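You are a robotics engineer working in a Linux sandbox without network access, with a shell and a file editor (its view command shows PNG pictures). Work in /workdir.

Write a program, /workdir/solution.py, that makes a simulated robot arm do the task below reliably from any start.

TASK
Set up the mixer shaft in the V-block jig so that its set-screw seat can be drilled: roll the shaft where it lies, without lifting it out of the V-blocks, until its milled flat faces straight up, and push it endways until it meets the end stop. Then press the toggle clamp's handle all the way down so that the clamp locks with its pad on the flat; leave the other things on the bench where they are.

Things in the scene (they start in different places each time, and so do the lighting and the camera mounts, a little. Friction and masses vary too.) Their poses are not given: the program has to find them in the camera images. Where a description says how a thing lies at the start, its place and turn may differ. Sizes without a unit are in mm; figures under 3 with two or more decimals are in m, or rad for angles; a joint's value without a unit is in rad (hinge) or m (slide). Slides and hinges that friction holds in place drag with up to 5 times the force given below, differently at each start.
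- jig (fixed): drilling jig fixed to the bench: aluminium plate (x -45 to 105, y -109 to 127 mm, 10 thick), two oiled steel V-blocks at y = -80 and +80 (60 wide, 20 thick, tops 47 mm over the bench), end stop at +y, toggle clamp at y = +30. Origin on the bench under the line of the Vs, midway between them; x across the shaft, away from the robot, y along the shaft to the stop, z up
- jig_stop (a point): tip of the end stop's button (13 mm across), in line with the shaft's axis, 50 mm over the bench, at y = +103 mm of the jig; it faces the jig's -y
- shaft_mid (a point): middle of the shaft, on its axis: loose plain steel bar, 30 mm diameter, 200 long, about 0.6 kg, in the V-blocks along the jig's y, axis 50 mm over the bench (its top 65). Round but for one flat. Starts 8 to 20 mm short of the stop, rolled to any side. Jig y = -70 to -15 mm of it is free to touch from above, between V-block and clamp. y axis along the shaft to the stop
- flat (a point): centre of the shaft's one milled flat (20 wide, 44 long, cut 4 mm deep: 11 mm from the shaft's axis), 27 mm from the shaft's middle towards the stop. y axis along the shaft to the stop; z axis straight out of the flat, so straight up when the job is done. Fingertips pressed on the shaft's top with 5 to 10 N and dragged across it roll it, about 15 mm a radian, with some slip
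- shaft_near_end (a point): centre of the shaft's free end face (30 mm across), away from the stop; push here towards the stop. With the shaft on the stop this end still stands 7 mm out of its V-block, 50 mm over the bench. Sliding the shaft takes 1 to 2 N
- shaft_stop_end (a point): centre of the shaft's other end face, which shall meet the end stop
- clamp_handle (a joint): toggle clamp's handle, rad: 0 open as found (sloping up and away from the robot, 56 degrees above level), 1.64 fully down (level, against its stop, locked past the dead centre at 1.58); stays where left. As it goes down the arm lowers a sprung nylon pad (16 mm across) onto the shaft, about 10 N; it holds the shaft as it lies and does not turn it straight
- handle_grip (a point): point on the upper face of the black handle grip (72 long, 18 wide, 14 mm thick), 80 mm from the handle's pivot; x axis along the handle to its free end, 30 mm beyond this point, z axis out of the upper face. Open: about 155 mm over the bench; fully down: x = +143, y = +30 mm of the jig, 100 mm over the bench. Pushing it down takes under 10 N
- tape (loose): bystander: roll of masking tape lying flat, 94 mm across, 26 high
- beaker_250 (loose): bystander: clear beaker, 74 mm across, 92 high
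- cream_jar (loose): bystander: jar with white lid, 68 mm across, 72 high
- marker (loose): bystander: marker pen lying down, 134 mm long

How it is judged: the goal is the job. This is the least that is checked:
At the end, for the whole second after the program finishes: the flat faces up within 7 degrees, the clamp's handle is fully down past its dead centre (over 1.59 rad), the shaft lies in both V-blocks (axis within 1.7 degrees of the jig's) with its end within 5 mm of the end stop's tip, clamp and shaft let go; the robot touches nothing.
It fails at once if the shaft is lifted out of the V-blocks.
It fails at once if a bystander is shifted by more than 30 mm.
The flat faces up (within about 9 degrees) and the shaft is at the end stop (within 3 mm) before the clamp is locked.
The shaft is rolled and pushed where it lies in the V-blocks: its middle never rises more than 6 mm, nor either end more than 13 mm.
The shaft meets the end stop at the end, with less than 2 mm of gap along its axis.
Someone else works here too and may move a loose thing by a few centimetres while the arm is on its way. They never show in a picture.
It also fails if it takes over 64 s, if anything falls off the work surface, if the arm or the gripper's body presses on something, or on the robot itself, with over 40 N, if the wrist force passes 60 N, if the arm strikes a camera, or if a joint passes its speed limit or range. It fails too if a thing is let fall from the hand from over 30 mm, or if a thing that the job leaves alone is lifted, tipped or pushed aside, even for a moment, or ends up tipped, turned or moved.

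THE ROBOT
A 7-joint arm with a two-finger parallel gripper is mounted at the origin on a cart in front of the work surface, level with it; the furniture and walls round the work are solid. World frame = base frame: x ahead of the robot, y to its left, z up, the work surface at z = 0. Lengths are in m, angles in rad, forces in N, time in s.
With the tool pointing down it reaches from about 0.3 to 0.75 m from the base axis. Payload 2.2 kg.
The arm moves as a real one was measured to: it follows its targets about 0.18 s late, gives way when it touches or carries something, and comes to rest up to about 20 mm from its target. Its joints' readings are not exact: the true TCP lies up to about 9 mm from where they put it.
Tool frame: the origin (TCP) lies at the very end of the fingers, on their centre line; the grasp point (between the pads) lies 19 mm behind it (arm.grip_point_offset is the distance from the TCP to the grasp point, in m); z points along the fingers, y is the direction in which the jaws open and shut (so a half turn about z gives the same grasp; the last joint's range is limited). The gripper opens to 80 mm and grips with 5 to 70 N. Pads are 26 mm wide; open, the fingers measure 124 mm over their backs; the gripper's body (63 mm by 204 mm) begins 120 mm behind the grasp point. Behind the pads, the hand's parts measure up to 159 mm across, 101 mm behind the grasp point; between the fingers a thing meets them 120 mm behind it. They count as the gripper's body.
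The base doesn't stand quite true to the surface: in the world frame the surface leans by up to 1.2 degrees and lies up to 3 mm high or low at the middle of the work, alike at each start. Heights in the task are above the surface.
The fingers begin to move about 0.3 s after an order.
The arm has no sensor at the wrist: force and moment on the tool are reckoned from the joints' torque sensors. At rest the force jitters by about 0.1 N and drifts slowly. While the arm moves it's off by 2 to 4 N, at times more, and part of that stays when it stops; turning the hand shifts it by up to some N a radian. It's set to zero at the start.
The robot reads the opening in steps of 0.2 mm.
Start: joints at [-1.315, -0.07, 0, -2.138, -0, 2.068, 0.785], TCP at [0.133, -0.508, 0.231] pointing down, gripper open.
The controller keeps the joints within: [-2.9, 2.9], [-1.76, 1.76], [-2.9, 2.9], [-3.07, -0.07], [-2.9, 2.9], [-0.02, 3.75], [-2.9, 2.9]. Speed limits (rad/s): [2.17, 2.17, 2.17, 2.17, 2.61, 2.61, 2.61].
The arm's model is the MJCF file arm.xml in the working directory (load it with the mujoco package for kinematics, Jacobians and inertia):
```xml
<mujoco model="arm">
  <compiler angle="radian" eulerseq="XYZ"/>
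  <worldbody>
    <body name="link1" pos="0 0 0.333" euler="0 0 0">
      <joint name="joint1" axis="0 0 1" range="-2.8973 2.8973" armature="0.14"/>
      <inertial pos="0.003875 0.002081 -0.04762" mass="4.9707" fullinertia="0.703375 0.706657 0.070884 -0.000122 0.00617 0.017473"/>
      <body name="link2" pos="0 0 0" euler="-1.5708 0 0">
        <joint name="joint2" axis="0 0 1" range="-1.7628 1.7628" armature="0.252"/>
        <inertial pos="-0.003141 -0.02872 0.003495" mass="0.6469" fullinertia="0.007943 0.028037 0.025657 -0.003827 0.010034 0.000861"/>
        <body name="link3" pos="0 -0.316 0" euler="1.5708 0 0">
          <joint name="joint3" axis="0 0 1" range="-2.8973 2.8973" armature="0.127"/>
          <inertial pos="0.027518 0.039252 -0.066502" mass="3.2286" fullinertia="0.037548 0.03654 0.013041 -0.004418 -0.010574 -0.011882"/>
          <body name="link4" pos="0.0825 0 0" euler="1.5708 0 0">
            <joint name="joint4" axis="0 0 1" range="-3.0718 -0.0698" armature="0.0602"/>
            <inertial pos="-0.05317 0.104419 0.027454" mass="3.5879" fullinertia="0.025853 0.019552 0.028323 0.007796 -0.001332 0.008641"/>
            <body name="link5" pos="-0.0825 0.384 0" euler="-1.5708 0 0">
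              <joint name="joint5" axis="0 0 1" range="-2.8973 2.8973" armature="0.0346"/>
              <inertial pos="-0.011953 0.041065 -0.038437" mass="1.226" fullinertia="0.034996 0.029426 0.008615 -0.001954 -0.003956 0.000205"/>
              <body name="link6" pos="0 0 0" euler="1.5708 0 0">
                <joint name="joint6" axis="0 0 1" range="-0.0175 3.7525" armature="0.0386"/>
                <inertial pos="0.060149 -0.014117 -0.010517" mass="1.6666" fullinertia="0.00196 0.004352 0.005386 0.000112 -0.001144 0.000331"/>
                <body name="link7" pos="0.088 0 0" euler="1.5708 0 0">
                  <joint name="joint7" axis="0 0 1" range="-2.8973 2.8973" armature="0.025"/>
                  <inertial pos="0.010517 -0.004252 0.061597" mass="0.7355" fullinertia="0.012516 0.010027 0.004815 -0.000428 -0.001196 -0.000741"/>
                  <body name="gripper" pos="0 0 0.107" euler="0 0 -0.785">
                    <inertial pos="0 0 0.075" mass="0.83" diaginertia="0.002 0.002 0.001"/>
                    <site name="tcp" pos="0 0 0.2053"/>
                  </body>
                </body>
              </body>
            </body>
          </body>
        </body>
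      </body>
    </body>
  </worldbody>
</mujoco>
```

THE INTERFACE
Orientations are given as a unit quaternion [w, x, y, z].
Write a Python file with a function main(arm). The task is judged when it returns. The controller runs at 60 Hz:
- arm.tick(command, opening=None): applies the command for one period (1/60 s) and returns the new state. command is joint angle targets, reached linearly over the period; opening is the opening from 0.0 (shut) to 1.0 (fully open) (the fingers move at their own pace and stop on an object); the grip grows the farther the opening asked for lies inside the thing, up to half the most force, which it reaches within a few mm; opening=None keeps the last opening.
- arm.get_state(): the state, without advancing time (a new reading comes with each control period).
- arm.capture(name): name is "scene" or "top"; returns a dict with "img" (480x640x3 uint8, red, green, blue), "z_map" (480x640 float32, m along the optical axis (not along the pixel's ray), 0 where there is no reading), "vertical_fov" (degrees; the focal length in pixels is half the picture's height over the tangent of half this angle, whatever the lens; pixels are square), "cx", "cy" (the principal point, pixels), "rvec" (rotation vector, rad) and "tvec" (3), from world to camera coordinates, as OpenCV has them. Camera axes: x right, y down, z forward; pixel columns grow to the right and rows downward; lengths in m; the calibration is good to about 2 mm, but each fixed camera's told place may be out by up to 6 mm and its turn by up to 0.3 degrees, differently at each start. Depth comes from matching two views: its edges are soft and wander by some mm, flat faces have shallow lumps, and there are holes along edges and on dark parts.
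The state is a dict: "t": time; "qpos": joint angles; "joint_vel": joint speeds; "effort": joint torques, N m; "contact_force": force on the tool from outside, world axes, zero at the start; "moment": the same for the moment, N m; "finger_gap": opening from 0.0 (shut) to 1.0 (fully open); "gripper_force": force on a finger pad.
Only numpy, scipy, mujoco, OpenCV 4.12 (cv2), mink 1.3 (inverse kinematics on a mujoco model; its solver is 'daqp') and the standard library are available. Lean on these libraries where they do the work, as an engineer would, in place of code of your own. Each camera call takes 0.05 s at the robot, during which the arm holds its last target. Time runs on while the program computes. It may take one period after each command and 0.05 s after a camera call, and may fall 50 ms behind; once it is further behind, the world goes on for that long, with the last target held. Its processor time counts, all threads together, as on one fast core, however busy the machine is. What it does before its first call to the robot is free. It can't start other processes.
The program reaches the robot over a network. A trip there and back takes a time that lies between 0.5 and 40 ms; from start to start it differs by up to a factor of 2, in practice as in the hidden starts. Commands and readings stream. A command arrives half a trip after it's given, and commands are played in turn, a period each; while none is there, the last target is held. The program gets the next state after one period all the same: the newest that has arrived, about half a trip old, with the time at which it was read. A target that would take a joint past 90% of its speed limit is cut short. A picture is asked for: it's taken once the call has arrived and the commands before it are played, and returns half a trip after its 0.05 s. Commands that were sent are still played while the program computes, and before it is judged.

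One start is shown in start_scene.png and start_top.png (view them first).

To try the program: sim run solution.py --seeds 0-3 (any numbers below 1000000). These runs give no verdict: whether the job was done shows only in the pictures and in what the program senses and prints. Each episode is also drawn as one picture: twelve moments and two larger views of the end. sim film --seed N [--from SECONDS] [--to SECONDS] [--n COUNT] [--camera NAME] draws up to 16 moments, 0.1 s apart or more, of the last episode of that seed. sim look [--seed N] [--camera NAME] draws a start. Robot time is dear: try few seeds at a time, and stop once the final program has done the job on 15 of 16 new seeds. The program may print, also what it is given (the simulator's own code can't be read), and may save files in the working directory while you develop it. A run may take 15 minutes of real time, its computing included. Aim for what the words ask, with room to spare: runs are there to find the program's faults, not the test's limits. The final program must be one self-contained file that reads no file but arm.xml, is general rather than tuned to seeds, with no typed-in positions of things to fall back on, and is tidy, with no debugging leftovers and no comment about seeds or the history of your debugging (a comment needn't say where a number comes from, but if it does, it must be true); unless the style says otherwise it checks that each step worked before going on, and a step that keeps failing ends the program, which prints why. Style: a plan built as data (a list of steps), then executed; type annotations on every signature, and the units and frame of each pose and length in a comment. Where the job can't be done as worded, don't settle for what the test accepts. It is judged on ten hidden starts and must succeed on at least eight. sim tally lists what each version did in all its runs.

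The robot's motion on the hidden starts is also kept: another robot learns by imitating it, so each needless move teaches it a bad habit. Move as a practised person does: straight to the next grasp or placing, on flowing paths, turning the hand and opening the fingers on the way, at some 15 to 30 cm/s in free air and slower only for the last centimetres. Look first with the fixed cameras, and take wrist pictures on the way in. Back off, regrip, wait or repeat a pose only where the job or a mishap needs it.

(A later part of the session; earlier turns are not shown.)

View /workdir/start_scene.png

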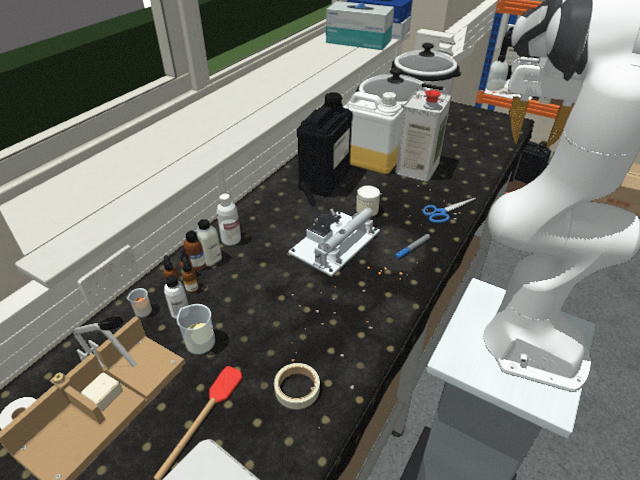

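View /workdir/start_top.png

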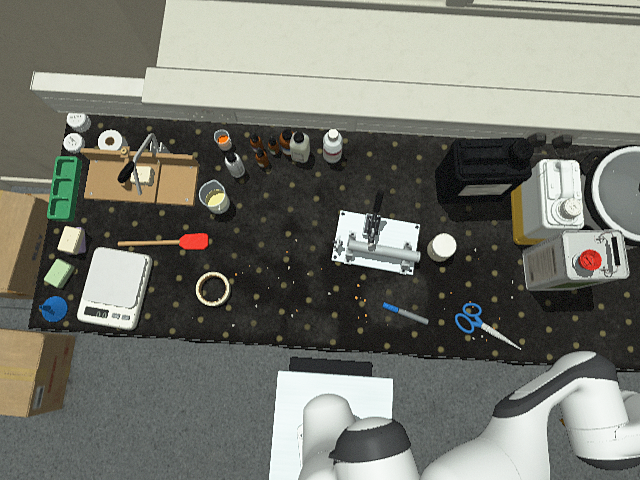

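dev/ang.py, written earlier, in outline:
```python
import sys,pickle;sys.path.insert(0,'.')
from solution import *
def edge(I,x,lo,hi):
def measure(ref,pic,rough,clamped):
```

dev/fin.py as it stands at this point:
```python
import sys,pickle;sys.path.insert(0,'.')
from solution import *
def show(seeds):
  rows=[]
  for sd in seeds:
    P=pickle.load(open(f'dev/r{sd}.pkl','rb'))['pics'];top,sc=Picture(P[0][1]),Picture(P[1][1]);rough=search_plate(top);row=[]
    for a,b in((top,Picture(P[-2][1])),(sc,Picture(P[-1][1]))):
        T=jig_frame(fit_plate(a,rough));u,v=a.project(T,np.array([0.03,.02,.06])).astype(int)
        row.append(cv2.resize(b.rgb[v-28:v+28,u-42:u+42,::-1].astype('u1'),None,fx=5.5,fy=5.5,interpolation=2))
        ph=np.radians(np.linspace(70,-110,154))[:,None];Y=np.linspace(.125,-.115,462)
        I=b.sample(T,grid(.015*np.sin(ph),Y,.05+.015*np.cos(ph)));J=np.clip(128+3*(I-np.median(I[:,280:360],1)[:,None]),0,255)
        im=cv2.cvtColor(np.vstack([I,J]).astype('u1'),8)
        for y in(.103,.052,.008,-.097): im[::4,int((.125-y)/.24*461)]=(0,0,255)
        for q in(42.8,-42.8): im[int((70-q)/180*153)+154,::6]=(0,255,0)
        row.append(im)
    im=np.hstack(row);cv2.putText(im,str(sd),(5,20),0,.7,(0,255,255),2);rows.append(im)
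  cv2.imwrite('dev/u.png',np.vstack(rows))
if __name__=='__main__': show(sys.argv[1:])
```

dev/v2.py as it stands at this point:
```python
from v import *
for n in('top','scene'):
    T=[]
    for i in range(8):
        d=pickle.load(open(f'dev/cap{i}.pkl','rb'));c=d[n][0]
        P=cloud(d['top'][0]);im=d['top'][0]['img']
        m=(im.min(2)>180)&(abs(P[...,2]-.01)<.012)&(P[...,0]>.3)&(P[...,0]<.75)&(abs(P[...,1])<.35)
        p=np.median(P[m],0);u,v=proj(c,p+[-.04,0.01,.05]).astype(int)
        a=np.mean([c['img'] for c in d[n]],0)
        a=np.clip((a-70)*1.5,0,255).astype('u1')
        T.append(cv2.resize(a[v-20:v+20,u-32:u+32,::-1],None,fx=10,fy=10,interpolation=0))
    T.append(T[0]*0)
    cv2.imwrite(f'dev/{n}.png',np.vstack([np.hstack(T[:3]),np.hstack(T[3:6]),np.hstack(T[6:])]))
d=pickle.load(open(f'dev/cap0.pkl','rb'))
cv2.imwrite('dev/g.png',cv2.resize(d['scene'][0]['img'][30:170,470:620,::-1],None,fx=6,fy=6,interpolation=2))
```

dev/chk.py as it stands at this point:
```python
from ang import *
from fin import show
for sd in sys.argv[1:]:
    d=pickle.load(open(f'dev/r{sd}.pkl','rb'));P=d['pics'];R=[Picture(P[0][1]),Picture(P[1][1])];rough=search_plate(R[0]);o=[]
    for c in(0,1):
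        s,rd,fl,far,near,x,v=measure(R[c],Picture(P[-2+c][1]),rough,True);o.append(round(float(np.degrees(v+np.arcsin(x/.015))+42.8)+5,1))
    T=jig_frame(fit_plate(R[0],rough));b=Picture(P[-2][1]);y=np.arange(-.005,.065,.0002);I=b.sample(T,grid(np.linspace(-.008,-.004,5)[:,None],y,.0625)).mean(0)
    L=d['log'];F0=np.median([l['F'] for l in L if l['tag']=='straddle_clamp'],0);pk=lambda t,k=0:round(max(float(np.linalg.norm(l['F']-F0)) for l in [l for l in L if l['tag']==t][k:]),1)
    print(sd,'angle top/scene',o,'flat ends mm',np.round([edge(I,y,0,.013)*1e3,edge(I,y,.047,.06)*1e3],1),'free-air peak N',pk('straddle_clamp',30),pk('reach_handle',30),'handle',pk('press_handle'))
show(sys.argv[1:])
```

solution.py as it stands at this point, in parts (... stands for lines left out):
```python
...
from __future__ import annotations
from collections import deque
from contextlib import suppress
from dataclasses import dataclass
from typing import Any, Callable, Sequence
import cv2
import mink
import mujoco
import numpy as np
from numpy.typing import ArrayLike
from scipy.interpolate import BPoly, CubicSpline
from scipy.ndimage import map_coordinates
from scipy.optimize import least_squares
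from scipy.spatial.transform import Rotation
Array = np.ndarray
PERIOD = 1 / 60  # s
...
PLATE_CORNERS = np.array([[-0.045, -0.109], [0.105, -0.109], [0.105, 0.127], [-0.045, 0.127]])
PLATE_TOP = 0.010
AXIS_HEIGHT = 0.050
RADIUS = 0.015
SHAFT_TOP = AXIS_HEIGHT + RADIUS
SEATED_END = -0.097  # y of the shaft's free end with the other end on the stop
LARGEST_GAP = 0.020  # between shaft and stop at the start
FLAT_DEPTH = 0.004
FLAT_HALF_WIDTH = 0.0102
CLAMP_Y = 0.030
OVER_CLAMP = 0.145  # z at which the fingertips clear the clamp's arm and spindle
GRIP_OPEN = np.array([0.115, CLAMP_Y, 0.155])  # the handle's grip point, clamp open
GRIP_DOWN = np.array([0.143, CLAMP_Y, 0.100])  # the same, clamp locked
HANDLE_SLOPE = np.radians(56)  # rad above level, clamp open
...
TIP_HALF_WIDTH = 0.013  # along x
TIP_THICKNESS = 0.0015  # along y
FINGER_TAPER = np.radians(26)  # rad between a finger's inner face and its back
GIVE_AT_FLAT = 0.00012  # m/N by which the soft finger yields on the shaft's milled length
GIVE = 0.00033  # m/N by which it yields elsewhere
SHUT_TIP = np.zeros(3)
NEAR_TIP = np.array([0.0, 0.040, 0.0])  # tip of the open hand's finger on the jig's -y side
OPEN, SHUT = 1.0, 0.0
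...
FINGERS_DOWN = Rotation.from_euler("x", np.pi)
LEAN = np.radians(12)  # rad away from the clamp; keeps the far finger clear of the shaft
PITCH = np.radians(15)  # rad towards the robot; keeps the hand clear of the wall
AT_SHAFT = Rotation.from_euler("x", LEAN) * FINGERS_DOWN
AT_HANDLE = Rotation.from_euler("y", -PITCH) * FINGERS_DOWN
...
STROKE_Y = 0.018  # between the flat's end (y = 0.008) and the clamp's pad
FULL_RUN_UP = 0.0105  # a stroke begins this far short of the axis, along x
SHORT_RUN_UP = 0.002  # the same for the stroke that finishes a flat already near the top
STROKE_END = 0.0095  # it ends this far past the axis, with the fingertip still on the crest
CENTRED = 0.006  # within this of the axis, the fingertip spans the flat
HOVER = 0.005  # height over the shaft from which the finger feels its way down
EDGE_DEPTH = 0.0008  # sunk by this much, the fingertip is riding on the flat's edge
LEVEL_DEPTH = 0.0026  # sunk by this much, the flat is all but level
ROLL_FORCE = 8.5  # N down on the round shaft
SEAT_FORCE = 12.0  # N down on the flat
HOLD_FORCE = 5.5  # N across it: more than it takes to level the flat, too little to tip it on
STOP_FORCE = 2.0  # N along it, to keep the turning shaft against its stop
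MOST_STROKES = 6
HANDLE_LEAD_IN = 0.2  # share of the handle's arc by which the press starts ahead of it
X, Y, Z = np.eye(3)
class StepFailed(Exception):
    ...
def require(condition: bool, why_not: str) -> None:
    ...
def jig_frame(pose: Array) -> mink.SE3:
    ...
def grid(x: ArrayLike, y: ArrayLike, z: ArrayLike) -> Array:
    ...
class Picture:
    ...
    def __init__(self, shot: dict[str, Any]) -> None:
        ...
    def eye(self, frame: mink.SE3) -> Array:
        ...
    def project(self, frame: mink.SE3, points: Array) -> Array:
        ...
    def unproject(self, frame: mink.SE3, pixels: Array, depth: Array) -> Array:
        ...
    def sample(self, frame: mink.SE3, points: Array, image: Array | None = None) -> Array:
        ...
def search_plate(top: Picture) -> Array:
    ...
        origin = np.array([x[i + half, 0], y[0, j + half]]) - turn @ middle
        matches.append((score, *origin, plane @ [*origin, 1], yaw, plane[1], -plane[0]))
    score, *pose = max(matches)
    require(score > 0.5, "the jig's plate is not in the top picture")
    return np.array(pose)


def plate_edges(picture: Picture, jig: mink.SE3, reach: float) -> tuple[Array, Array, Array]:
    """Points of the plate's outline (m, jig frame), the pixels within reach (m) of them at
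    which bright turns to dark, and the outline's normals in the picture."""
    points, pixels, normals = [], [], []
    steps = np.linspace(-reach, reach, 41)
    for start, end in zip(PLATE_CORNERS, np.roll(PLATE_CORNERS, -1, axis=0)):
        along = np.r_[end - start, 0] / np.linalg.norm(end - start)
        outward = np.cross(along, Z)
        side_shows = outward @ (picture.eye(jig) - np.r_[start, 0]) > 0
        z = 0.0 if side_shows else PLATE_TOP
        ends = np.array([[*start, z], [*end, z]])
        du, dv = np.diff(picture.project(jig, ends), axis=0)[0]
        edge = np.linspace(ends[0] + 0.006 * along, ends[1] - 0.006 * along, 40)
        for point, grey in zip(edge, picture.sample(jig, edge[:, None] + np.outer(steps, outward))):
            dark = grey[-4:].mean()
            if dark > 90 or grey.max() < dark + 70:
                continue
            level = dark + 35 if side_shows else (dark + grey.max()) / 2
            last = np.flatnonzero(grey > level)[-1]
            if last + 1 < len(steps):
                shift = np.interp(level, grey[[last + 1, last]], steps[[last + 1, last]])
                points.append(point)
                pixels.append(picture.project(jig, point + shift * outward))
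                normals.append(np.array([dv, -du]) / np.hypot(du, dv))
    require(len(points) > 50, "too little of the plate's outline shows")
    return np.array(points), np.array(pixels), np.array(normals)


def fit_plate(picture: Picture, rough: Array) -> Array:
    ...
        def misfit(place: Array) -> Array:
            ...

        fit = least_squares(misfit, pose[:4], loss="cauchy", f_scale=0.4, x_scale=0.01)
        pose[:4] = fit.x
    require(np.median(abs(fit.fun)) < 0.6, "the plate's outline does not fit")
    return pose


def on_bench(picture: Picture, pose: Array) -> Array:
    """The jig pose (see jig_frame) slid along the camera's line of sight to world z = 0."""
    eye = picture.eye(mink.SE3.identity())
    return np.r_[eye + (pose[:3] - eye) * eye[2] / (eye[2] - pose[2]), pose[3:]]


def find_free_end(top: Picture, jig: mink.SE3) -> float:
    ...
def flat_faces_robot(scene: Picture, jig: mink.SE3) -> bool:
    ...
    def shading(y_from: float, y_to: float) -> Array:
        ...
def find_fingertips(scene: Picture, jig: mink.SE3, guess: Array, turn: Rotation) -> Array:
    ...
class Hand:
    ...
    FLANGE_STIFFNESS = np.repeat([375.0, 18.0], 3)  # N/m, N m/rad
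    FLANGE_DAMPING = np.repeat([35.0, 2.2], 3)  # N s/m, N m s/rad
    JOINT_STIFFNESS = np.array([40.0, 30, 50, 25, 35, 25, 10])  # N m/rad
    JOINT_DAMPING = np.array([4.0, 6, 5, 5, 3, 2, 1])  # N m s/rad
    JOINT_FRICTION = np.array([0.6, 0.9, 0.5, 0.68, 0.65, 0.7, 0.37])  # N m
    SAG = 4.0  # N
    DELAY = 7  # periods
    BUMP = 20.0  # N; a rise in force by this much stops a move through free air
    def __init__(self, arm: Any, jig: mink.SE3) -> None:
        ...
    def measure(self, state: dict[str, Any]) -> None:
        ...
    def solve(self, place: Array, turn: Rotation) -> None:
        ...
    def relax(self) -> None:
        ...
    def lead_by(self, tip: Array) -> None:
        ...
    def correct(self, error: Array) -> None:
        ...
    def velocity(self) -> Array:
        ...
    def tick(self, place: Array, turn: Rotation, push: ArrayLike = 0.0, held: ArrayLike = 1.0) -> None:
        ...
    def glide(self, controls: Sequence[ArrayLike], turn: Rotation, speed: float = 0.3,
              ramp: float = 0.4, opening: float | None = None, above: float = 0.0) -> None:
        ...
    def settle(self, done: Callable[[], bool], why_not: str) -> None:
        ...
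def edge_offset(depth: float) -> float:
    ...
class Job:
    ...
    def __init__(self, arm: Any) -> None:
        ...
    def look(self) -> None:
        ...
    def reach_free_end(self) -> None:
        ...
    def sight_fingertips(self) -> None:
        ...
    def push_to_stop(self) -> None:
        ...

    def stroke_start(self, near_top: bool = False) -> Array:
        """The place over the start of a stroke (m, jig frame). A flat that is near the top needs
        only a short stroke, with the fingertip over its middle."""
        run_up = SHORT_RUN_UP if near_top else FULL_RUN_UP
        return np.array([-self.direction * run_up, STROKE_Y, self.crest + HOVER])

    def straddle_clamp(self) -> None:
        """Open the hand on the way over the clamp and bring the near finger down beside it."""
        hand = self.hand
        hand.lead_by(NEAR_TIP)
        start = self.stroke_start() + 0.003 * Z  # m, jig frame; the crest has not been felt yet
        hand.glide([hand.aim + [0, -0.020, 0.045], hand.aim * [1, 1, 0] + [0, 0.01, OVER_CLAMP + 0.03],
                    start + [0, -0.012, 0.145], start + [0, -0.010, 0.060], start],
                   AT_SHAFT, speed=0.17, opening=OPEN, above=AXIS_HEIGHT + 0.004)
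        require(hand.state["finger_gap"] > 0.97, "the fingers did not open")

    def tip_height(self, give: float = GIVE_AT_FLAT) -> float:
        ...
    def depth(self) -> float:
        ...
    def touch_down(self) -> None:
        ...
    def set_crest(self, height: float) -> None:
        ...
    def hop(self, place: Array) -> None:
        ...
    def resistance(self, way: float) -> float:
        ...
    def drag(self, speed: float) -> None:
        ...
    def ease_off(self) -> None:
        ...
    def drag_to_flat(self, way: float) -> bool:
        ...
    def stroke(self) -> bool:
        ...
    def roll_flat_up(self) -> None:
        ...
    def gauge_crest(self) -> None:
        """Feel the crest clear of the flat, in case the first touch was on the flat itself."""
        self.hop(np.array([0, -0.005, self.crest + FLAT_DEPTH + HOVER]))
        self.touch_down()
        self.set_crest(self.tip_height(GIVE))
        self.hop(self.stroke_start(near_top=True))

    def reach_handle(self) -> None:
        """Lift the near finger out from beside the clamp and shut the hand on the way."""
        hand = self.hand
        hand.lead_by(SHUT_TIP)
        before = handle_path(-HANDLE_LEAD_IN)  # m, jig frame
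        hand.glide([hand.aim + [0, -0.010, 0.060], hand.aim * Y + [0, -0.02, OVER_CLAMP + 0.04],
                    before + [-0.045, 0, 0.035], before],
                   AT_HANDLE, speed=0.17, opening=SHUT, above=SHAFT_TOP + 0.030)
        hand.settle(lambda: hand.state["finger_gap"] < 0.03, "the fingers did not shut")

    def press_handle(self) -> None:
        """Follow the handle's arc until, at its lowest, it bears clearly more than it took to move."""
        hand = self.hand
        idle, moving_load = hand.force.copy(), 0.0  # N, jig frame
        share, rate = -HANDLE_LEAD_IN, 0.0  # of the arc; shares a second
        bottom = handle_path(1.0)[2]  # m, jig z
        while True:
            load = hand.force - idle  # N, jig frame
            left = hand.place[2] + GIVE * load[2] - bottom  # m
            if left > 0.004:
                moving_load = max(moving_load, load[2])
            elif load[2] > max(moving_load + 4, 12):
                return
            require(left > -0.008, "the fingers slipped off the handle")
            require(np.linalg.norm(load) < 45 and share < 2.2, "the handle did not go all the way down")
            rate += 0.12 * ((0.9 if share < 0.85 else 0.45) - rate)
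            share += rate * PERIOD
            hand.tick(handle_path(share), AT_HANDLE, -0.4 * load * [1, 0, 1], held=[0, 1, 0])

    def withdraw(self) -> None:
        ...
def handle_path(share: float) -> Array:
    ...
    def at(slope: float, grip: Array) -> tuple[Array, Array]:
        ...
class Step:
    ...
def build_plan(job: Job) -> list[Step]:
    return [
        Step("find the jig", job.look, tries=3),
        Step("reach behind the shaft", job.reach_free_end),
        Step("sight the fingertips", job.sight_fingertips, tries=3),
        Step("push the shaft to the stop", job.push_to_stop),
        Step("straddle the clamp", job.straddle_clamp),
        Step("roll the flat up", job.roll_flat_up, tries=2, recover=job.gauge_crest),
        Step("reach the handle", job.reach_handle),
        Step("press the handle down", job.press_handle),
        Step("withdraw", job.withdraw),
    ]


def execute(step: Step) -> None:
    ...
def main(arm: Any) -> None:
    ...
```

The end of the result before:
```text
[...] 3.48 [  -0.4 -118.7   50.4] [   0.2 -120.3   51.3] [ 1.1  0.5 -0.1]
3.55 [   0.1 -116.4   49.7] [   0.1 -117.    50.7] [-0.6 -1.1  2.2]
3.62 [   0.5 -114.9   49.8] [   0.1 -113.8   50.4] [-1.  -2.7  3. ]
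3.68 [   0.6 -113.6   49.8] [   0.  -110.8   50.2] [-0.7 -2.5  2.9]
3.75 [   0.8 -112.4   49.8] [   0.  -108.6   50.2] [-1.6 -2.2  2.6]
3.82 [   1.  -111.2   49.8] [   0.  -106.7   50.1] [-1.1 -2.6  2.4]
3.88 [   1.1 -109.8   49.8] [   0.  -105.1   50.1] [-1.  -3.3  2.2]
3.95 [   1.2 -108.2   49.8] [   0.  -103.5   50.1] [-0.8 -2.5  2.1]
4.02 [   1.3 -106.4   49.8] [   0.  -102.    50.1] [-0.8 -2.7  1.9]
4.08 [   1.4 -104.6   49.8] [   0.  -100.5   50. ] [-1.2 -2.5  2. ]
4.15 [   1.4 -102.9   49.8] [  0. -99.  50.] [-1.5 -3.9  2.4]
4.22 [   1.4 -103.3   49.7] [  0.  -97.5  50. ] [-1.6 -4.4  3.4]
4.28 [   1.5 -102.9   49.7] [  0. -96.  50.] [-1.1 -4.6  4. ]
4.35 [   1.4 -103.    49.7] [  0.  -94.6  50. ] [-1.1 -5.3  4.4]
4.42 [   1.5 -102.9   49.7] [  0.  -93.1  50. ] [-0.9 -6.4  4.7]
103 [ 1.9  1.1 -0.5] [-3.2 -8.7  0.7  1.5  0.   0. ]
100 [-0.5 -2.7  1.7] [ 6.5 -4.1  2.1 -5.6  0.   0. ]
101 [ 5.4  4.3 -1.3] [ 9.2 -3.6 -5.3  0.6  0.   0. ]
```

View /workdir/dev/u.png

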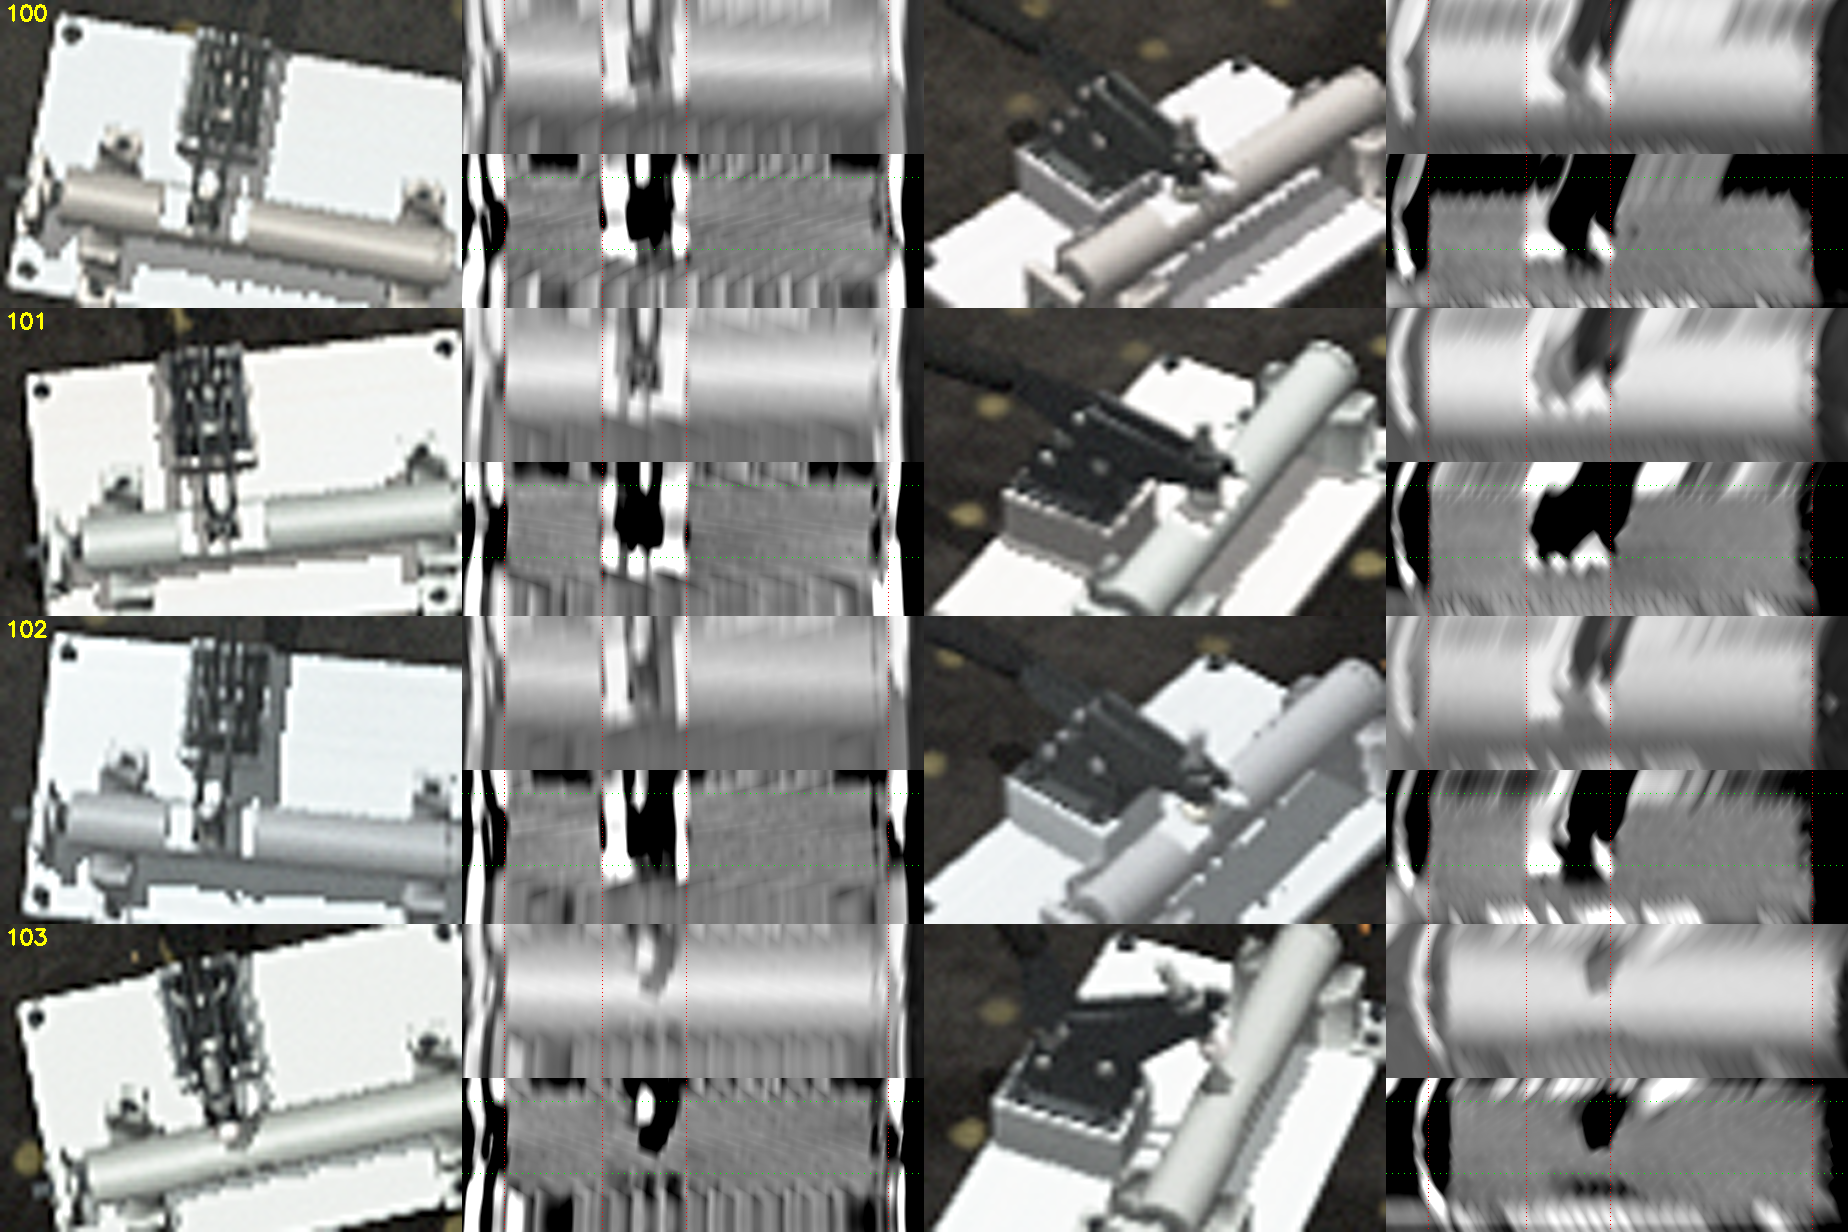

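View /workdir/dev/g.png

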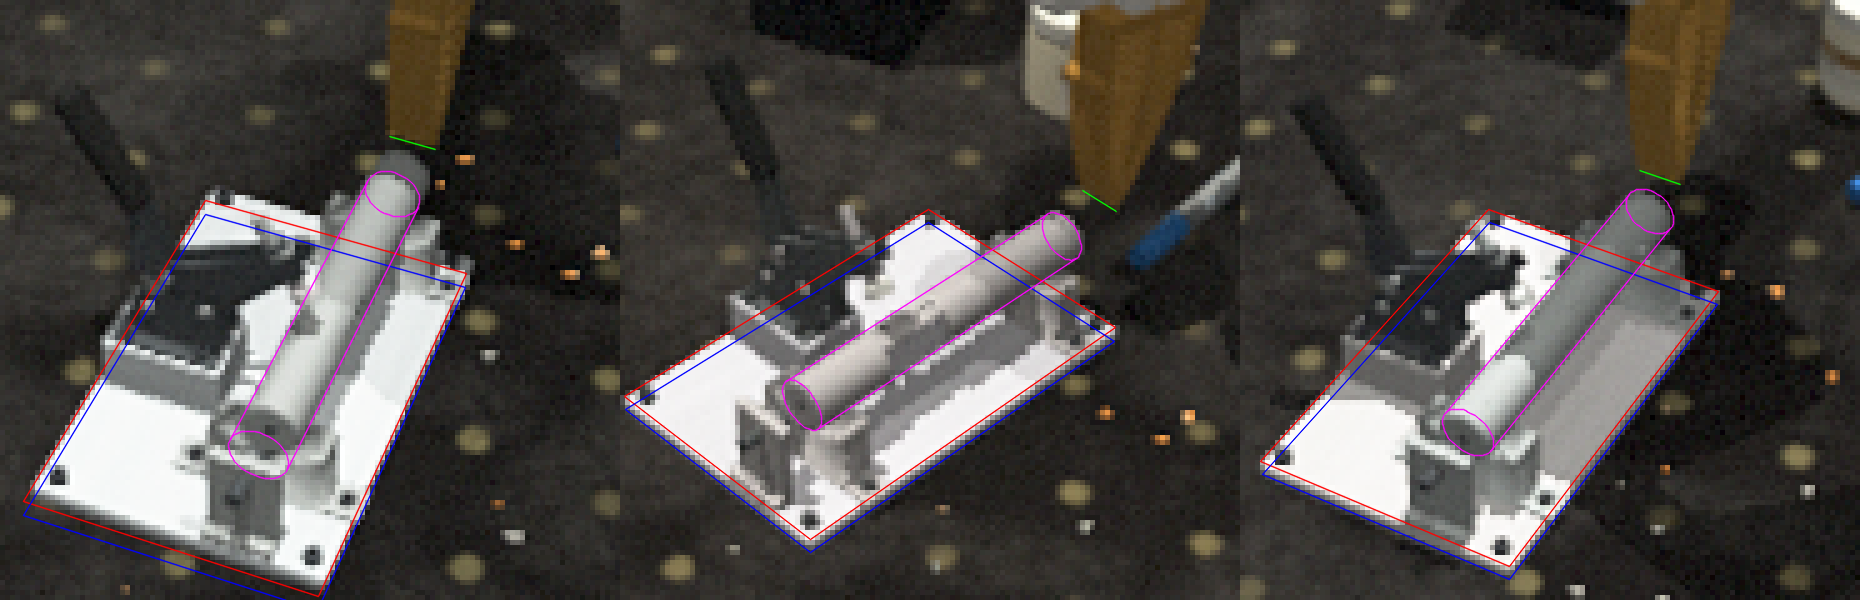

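```bash
cd /workdir; cp solution.py dev/old.py; python - <<'E'
s=open('solution.py').read()
a=s.index("def plate_edges(");b=s.index("def on_bench(")
s=s[:a]+'''def last_crossing(steps: Array, grey: Array, level: float) -> float:
    """The step (m) at which a profile that ends dark last falls below a grey level."""
    last = np.flatnonzero(grey[:-1] > level)[-1]
    return float(np.interp(level, grey[[last + 1, last]], steps[[last + 1, last]]))


def plate_edges(picture: Picture, jig: mink.SE3, reach: float,
                far_only: bool) -> tuple[Array, Array, Array]:
    """Points of the plate's outline (m, jig frame), the pixels within reach (m) of them at which
    bright turns to dark, and the outline's normals in the picture. Where a side of the plate
    faces the camera, the outline is the side's foot if it is lit, and else its top."""
    points, pixels, normals = [], [], []
    eye = picture.eye(jig)
    for start, end in zip(PLATE_CORNERS, np.roll(PLATE_CORNERS, -1, axis=0)):
        ends = np.array([[*start, PLATE_TOP], [*end, PLATE_TOP]])
        along = (ends[1] - ends[0]) / np.linalg.norm(end - start)
        outward = np.cross(along, Z)
        foot = max(PLATE_TOP * outward @ (eye - ends[0]) / eye[2], 0)  # m it seems to stand out
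        if far_only and foot > 0.001:
            continue
        du, dv = np.diff(picture.project(jig, ends), axis=0)[0]
        steps = np.linspace(-reach, foot + reach, 61)  # m outward
        edge = np.linspace(ends[0] + 0.006 * along, ends[1] - 0.006 * along, 40)
        for point, grey in zip(edge, picture.sample(jig, edge[:, None] + np.outer(steps, outward))):
            dark = grey[-6:].mean()
            if dark > 90 or grey[:-6].max() < dark + 70:
                continue
            outline, seen = foot, last_crossing(steps, grey, dark + 35)  # m outward
            if foot < 0.004 or seen < 0.001 + foot / 2:
                outline, seen = 0.0, last_crossing(steps, grey, (dark + grey[:-6].max()) / 2)
            points.append(point + outline * outward)
            pixels.append(picture.project(jig, point + seen * outward))
            normals.append(np.array([dv, -du]) / np.hypot(du, dv))
    require(len(points) > 20, "too little of the plate's outline shows")
    return np.array(points), np.array(pixels), np.array(normals)


def fit_plate(picture: Picture, rough: Array) -> Array:
    """Jig pose (see jig_frame) that fits the plate's outline in this one camera: first by the
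    far edges, with the plate at world z = 0, then by all four."""
    pose = rough * [1, 1, 0, 1, 1, 1]
    for reach, far_only in ((0.030, True), (0.012, True), (0.006, False), (0.005, False)):  # m
        points, pixels, normals = plate_edges(picture, jig_frame(pose), reach, far_only)
        free = [0, 1, 3] if far_only else [0, 1, 2, 3]

        def misfit(values: Array) -> Array:
            trial = pose.copy()
            trial[free] = values
            return ((picture.project(jig_frame(trial), points) - pixels) * normals).sum(axis=1)

        fit = least_squares(misfit, pose[free], loss="cauchy", f_scale=80 * reach, x_scale=0.01)
        pose[free] = fit.x
    require(np.count_nonzero(abs(fit.fun) < 0.5) > 60, "the plate's outline does not fit")
    return pose


'''+s[b:]
open('solution.py','w').write(s)
E
cat > dev/v9.py <<'E'
import sys,pickle,time;sys.path.insert(0,'.')
from solution import *
import old,glob
np.set_printoptions(precision=1,suppress=True,linewidth=170)
A=[]
for f in [f'dev/cap{i}.pkl' for i in range(27)]+sorted(glob.glob('dev/r1??.pkl')):
    d=pickle.load(open(f,'rb'));top,sc=[Picture(c) for c in ((d['top'][0],d['scene'][0]) if 'top' in d else (d['pics'][0][1],d['pics'][1][1]))];r=search_plate(top);o=[f[4:-4]]
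    for p in(top,sc):
        x=fit_plate(p,r);T=jig_frame(x);pt,px,n=plate_edges(p,T,.005,False);e=((p.project(T,pt)-px)*n).sum(1);u=np.unique(n.round(4),axis=0)
        o+=[(on_bench(p,x)-on_bench(p,old.fit_plate(p,r)))[[0,1,3]]*1e3,round(x[2]*1e3),[int((abs(e)<.5)[(n.round(4)==k).all(1)].sum()) for k in u]]
    print(*o,flat_faces_robot(sc,T))
    u,v=sc.project(T,np.array([0.02,0,.02])).astype(int);z=3;q=np.array([u-53,v-50]);a=cv2.resize(sc.rgb[v-50:v+50,u-53:u+53,::-1].astype('u1'),None,fx=z,fy=z,interpolation=2)
    dr=lambda P,c,cl=False: cv2.polylines(a,[((sc.project(T,np.array(P))-q+.5)*z-.5).round().astype('i4')],cl,c,1,cv2.LINE_AA)
    dr(np.c_[PLATE_CORNERS,[.01]*4],(0,0,255),True);e=sc.eye(T)-[0,0,.05];w=np.cross(Y,e);w*=.015/np.linalg.norm(w)
    for k in(1,-1):dr([k*w+[0,-.11,.05],k*w+[0,.09,.05]],(255,0,255))
    A.append(a)
cv2.imwrite('dev/g.png',np.vstack([np.hstack(A[-30:][i:i+6]) for i in range(0,30,6)]))
E
python dev/v9.py
cat > dev/chk.py <<'E'
from ang import *
from fin import show
def angle(ref,pic,rough):
    T=jig_frame(fit_plate(ref,rough));e=pic.eye(T)-[0,.03,.05];v=np.arctan2(e[0],e[2]);u=np.array([np.cos(v),0,-np.sin(v)]);w=np.array([np.sin(v),0,np.cos(v)])
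    s=np.linspace(-.024,.024,193);prof=lambda a,b,d:pic.sample(T,s[:,None,None]*u+np.linspace(a,b,24)[None,:,None]*Y+.05*Z+d*w).mean(1)
    far=edge(prof(-.06,-.025,0),s,.011,.02)-.015;rd=prof(-.02,0.,.0145);o=[]
    for a,b in((.010,.018),(.042,.050)):
        d=prof(a,b,.0145)-rd;k=(s>-.0135)&(s<.002);j=np.flatnonzero(k)[np.argmax(d[k])]
        if d[j]<25:o.append(None);continue
        i=np.flatnonzero(d[:j]<d[j]/2)[-1];x=np.interp(d[j]/2,d[i:i+2],s[i:i+2]);o.append(round(float(np.degrees(v+np.arcsin(np.clip((x-far)/.015,-1,1)))+42.8),1))
    return o
for sd in sys.argv[1:]:
    d=pickle.load(open(f'dev/r{sd}.pkl','rb'));P=d['pics'];R=[Picture(P[0][1]),Picture(P[1][1])];rough=search_plate(R[0])
    o=[angle(R[c],Picture(P[-2+c][1]),rough) for c in(0,1)]
    T=jig_frame(fit_plate(R[0],rough));b=Picture(P[-2][1]);y=np.arange(-.005,.065,.0002);I=b.sample(T,grid(np.linspace(-.008,-.004,5)[:,None],y,.0625)).mean(0)
    L=d['log'];F0=np.median([l['F'] for l in L if l['tag']=='straddle_clamp'] or [[0,0,0]],0);pk=lambda t,k=0:round(max([float(np.linalg.norm(l['F']-F0)) for l in [l for l in L if l['tag']==t][k:]],default=0),1)
    print(sd,'raw angle top/scene',o,'flat ends mm',np.round([edge(I,y,0,.011)*1e3,edge(I,y,.049,.06)*1e3],1),'free-air peak N',pk('straddle_clamp',30),pk('reach_handle',30),'handle',pk('press_handle'))
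show(sys.argv[-4:])
E
python dev/chk.py 5 7 0 1 2 3 4 100 101 102
```

View /workdir/dev/g.png

```text
cap0 [-0.1  0.   0.3] 0 [40, 32, 34, 40] [-2.7  2.1 -0.5] 6 [17, 40, 22, 39] True
cap1 [0.3 0.1 0.1] -6 [32, 34, 32, 38] [-0.9  2.4 -0.3] -1 [34, 17, 25, 23] False
cap2 [-0.2  0.1  0.4] 1 [40, 29, 33, 38] [-2.9  2.1 -0. ] 3 [16, 39, 21, 40] False
cap3 [-0.   0.  -0.4] -2 [31, 31, 32, 37] [-0.1 -0.1  0.4] -7 [37, 17, 39, 18] False
cap4 [-0.  -0.   0.6] -8 [29, 32, 33, 37] [ -3.4   1.6 -11.6] 0 [37, 17, 10, 28] False
cap5 [-0.3  0.   0.9] -9 [31, 32, 34, 34] [ -5.3   4.8 -46.6] -8 [18, 10, 22, 13] True
cap6 [-0.  -0.  -0.4] -1 [28, 32, 33, 39] [ 0.  -0.   0.2] -6 [40, 14, 40, 15] False
cap7 [-0.  0. -0.] -2 [37, 32, 32, 40] [-2.7  1.8  0.5] -2 [38, 15, 18, 35] True
cap8 [-0.2 -0.  -0.3] 0 [31, 34, 31, 36] [-1.4 -0.8 -0.4] 4 [36, 17, 40, 22] False
cap9 [-0.2 -0.1  0.4] -3 [31, 34, 32, 38] [-1.7  2.3  1.8] 3 [37, 16, 29, 18] True
cap10 [ 0.1 -0.  -0.1] -5 [31, 32, 34, 39] [ 0.  -0.   0.1] -4 [40, 18, 19, 40] True
cap11 [-0.3  0.1  0.2] -3 [40, 30, 30, 34] [ 0.1 -0.   1.3] -2 [12, 37, 19, 39] False
cap12 [-0.2  0.   0.5] -2 [31, 31, 34, 40] [-0.2 -0.   0.4] -6 [37, 15, 40, 18] False
cap13 [ 0.1  0.6 -0.7] 1 [40, 33, 33, 27] [ 0.  -0.   0.2] -4 [38, 17, 29, 20] False
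cap14 [0.2 0.1 0.1] -2 [31, 34, 30, 38] [-1.2  2.4  0.2] 2 [35, 18, 29, 21] True
cap15 [ 0.3  0.3 -0.3] -3 [31, 32, 32, 27] [-2.1  1.6 -0.7] -1 [18, 38, 23, 33] False
cap16 [-0.3  0.   0.6] -2 [30, 31, 34, 33] [-2.8  2.9 -3.8] -3 [40, 16, 28, 18] True
cap17 [-0.5  0.  -0.5] -8 [31, 32, 34, 37] [ -5.    5.1 -59.1] -5 [23, 9, 26, 13] True
cap18 [ 0.2  0.7 -0.4] -7 [40, 32, 34, 31] [-2.7  2.  -1.2] 3 [40, 18, 18, 39] False
cap19 [0.1 0.5 0.3] -6 [39, 32, 33, 28] [-0.4 -0.   3.1] -5 [19, 30, 20, 37] False
cap20 [-0.2 -0.   0.8] 4 [31, 34, 27, 37] [-0.8  0.4 -9.3] 1 [40, 16, 40, 13] True
cap21 [-0.1  0.  -0. ] 0 [40, 32, 34, 37] [-2.5  1.6  3.5] 7 [14, 39, 18, 30] False
cap22 [-0.2 -0.  -0.4] 0 [35, 33, 32, 38] [-2.2  2.4  2.7] 1 [37, 17, 26, 16] True
cap23 [ 0.1  0.6 -0.1] 1 [40, 32, 34, 26] [-2.5  2.3 -0.4] 9 [17, 40, 22, 21] False
cap24 [ 0.1  0.  -1. ] -5 [39, 30, 32, 33] [-2.  -0.6 -0.6] 0 [35, 18, 40, 18] False
cap25 [-0.3 -0.   0.4] -7 [31, 35, 27, 38] [-0.  -0.1  0.4] -9 [40, 15, 39, 14] True
cap26 [ 0.1 -0.   0.3] -5 [31, 30, 33, 36] [-1.4  2.8 -0.2] 0 [38, 16, 29, 21] False
r100 [-0.1  0.   0.1] -8 [30, 32, 32, 37] [-0.9  0.3 -4.9] -5 [28, 15, 17, 40] True
r101 [-0.1 -0.   0.3] -5 [32, 33, 32, 35] [-1.8  1.8  2. ] 4 [40, 17, 30, 19] False
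r102 [ 0.2 -0.  -0.1] -1 [31, 32, 33, 39] [-1.7  2.2 -0.5] 4 [36, 14, 40, 18] False
r103 [ 0.2  0.1 -0.5] -6 [31, 33, 32, 38] [  2.1 -11.9  -1. ] -2 [33, 19, 36, 24] True
5 raw angle top/scene [[-6.8, -7.1], [-40.8, -48.0]] flat ends mm [ 9.7 52.6] free-air peak N 1.8 0 handle 0
7 raw angle top/scene [[-5.8, -8.5], [-11.9, -12.8]] flat ends mm [ 8.1 51.9] free-air peak N 1.7 0 handle 0
0 raw angle top/scene [[1.6, 3.4], [None, None]] flat ends mm [ 8.5 50.8] free-air peak N 2.0 3.6 handle 10.1
1 raw angle top/scene [[-8.9, -4.5], [-4.0, 0.6]] flat ends mm [ 8.3 51.6] free-air peak N 1.8 2.0 handle 12.8
2 raw angle top/scene [[None, -4.8], [None, None]] flat ends mm [ 8.8 50.2] free-air peak N 1.8 1.9 handle 12.2
3 raw angle top/scene [[-8.5, -1.0], [5.7, 5.5]] flat ends mm [ 8.9 53. ] free-air peak N 1.5 1.5 handle 14.2
4 raw angle top/scene [[-6.8, -9.4], [-15.7, -18.2]] flat ends mm [ 7.3 51.5] free-air peak N 1.7 2.7 handle 13.1
100 raw angle top/scene [[-2.2, -4.5], [-14.1, -18.9]] flat ends mm [ 7.5 51.2] free-air peak N 2.0 1.8 handle 12.8
101 raw angle top/scene [[-19.4, -14.0], [-3.3, -9.3]] flat ends mm [ 9.7 52.2] free-air peak N 1.8 2.8 handle 13.0
102 raw angle top/scene [[None, -11.3], [-79.9, -19.0]] flat ends mm [ 8.2 50.3] free-air peak N 1.6 1.6 handle 11.8
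```

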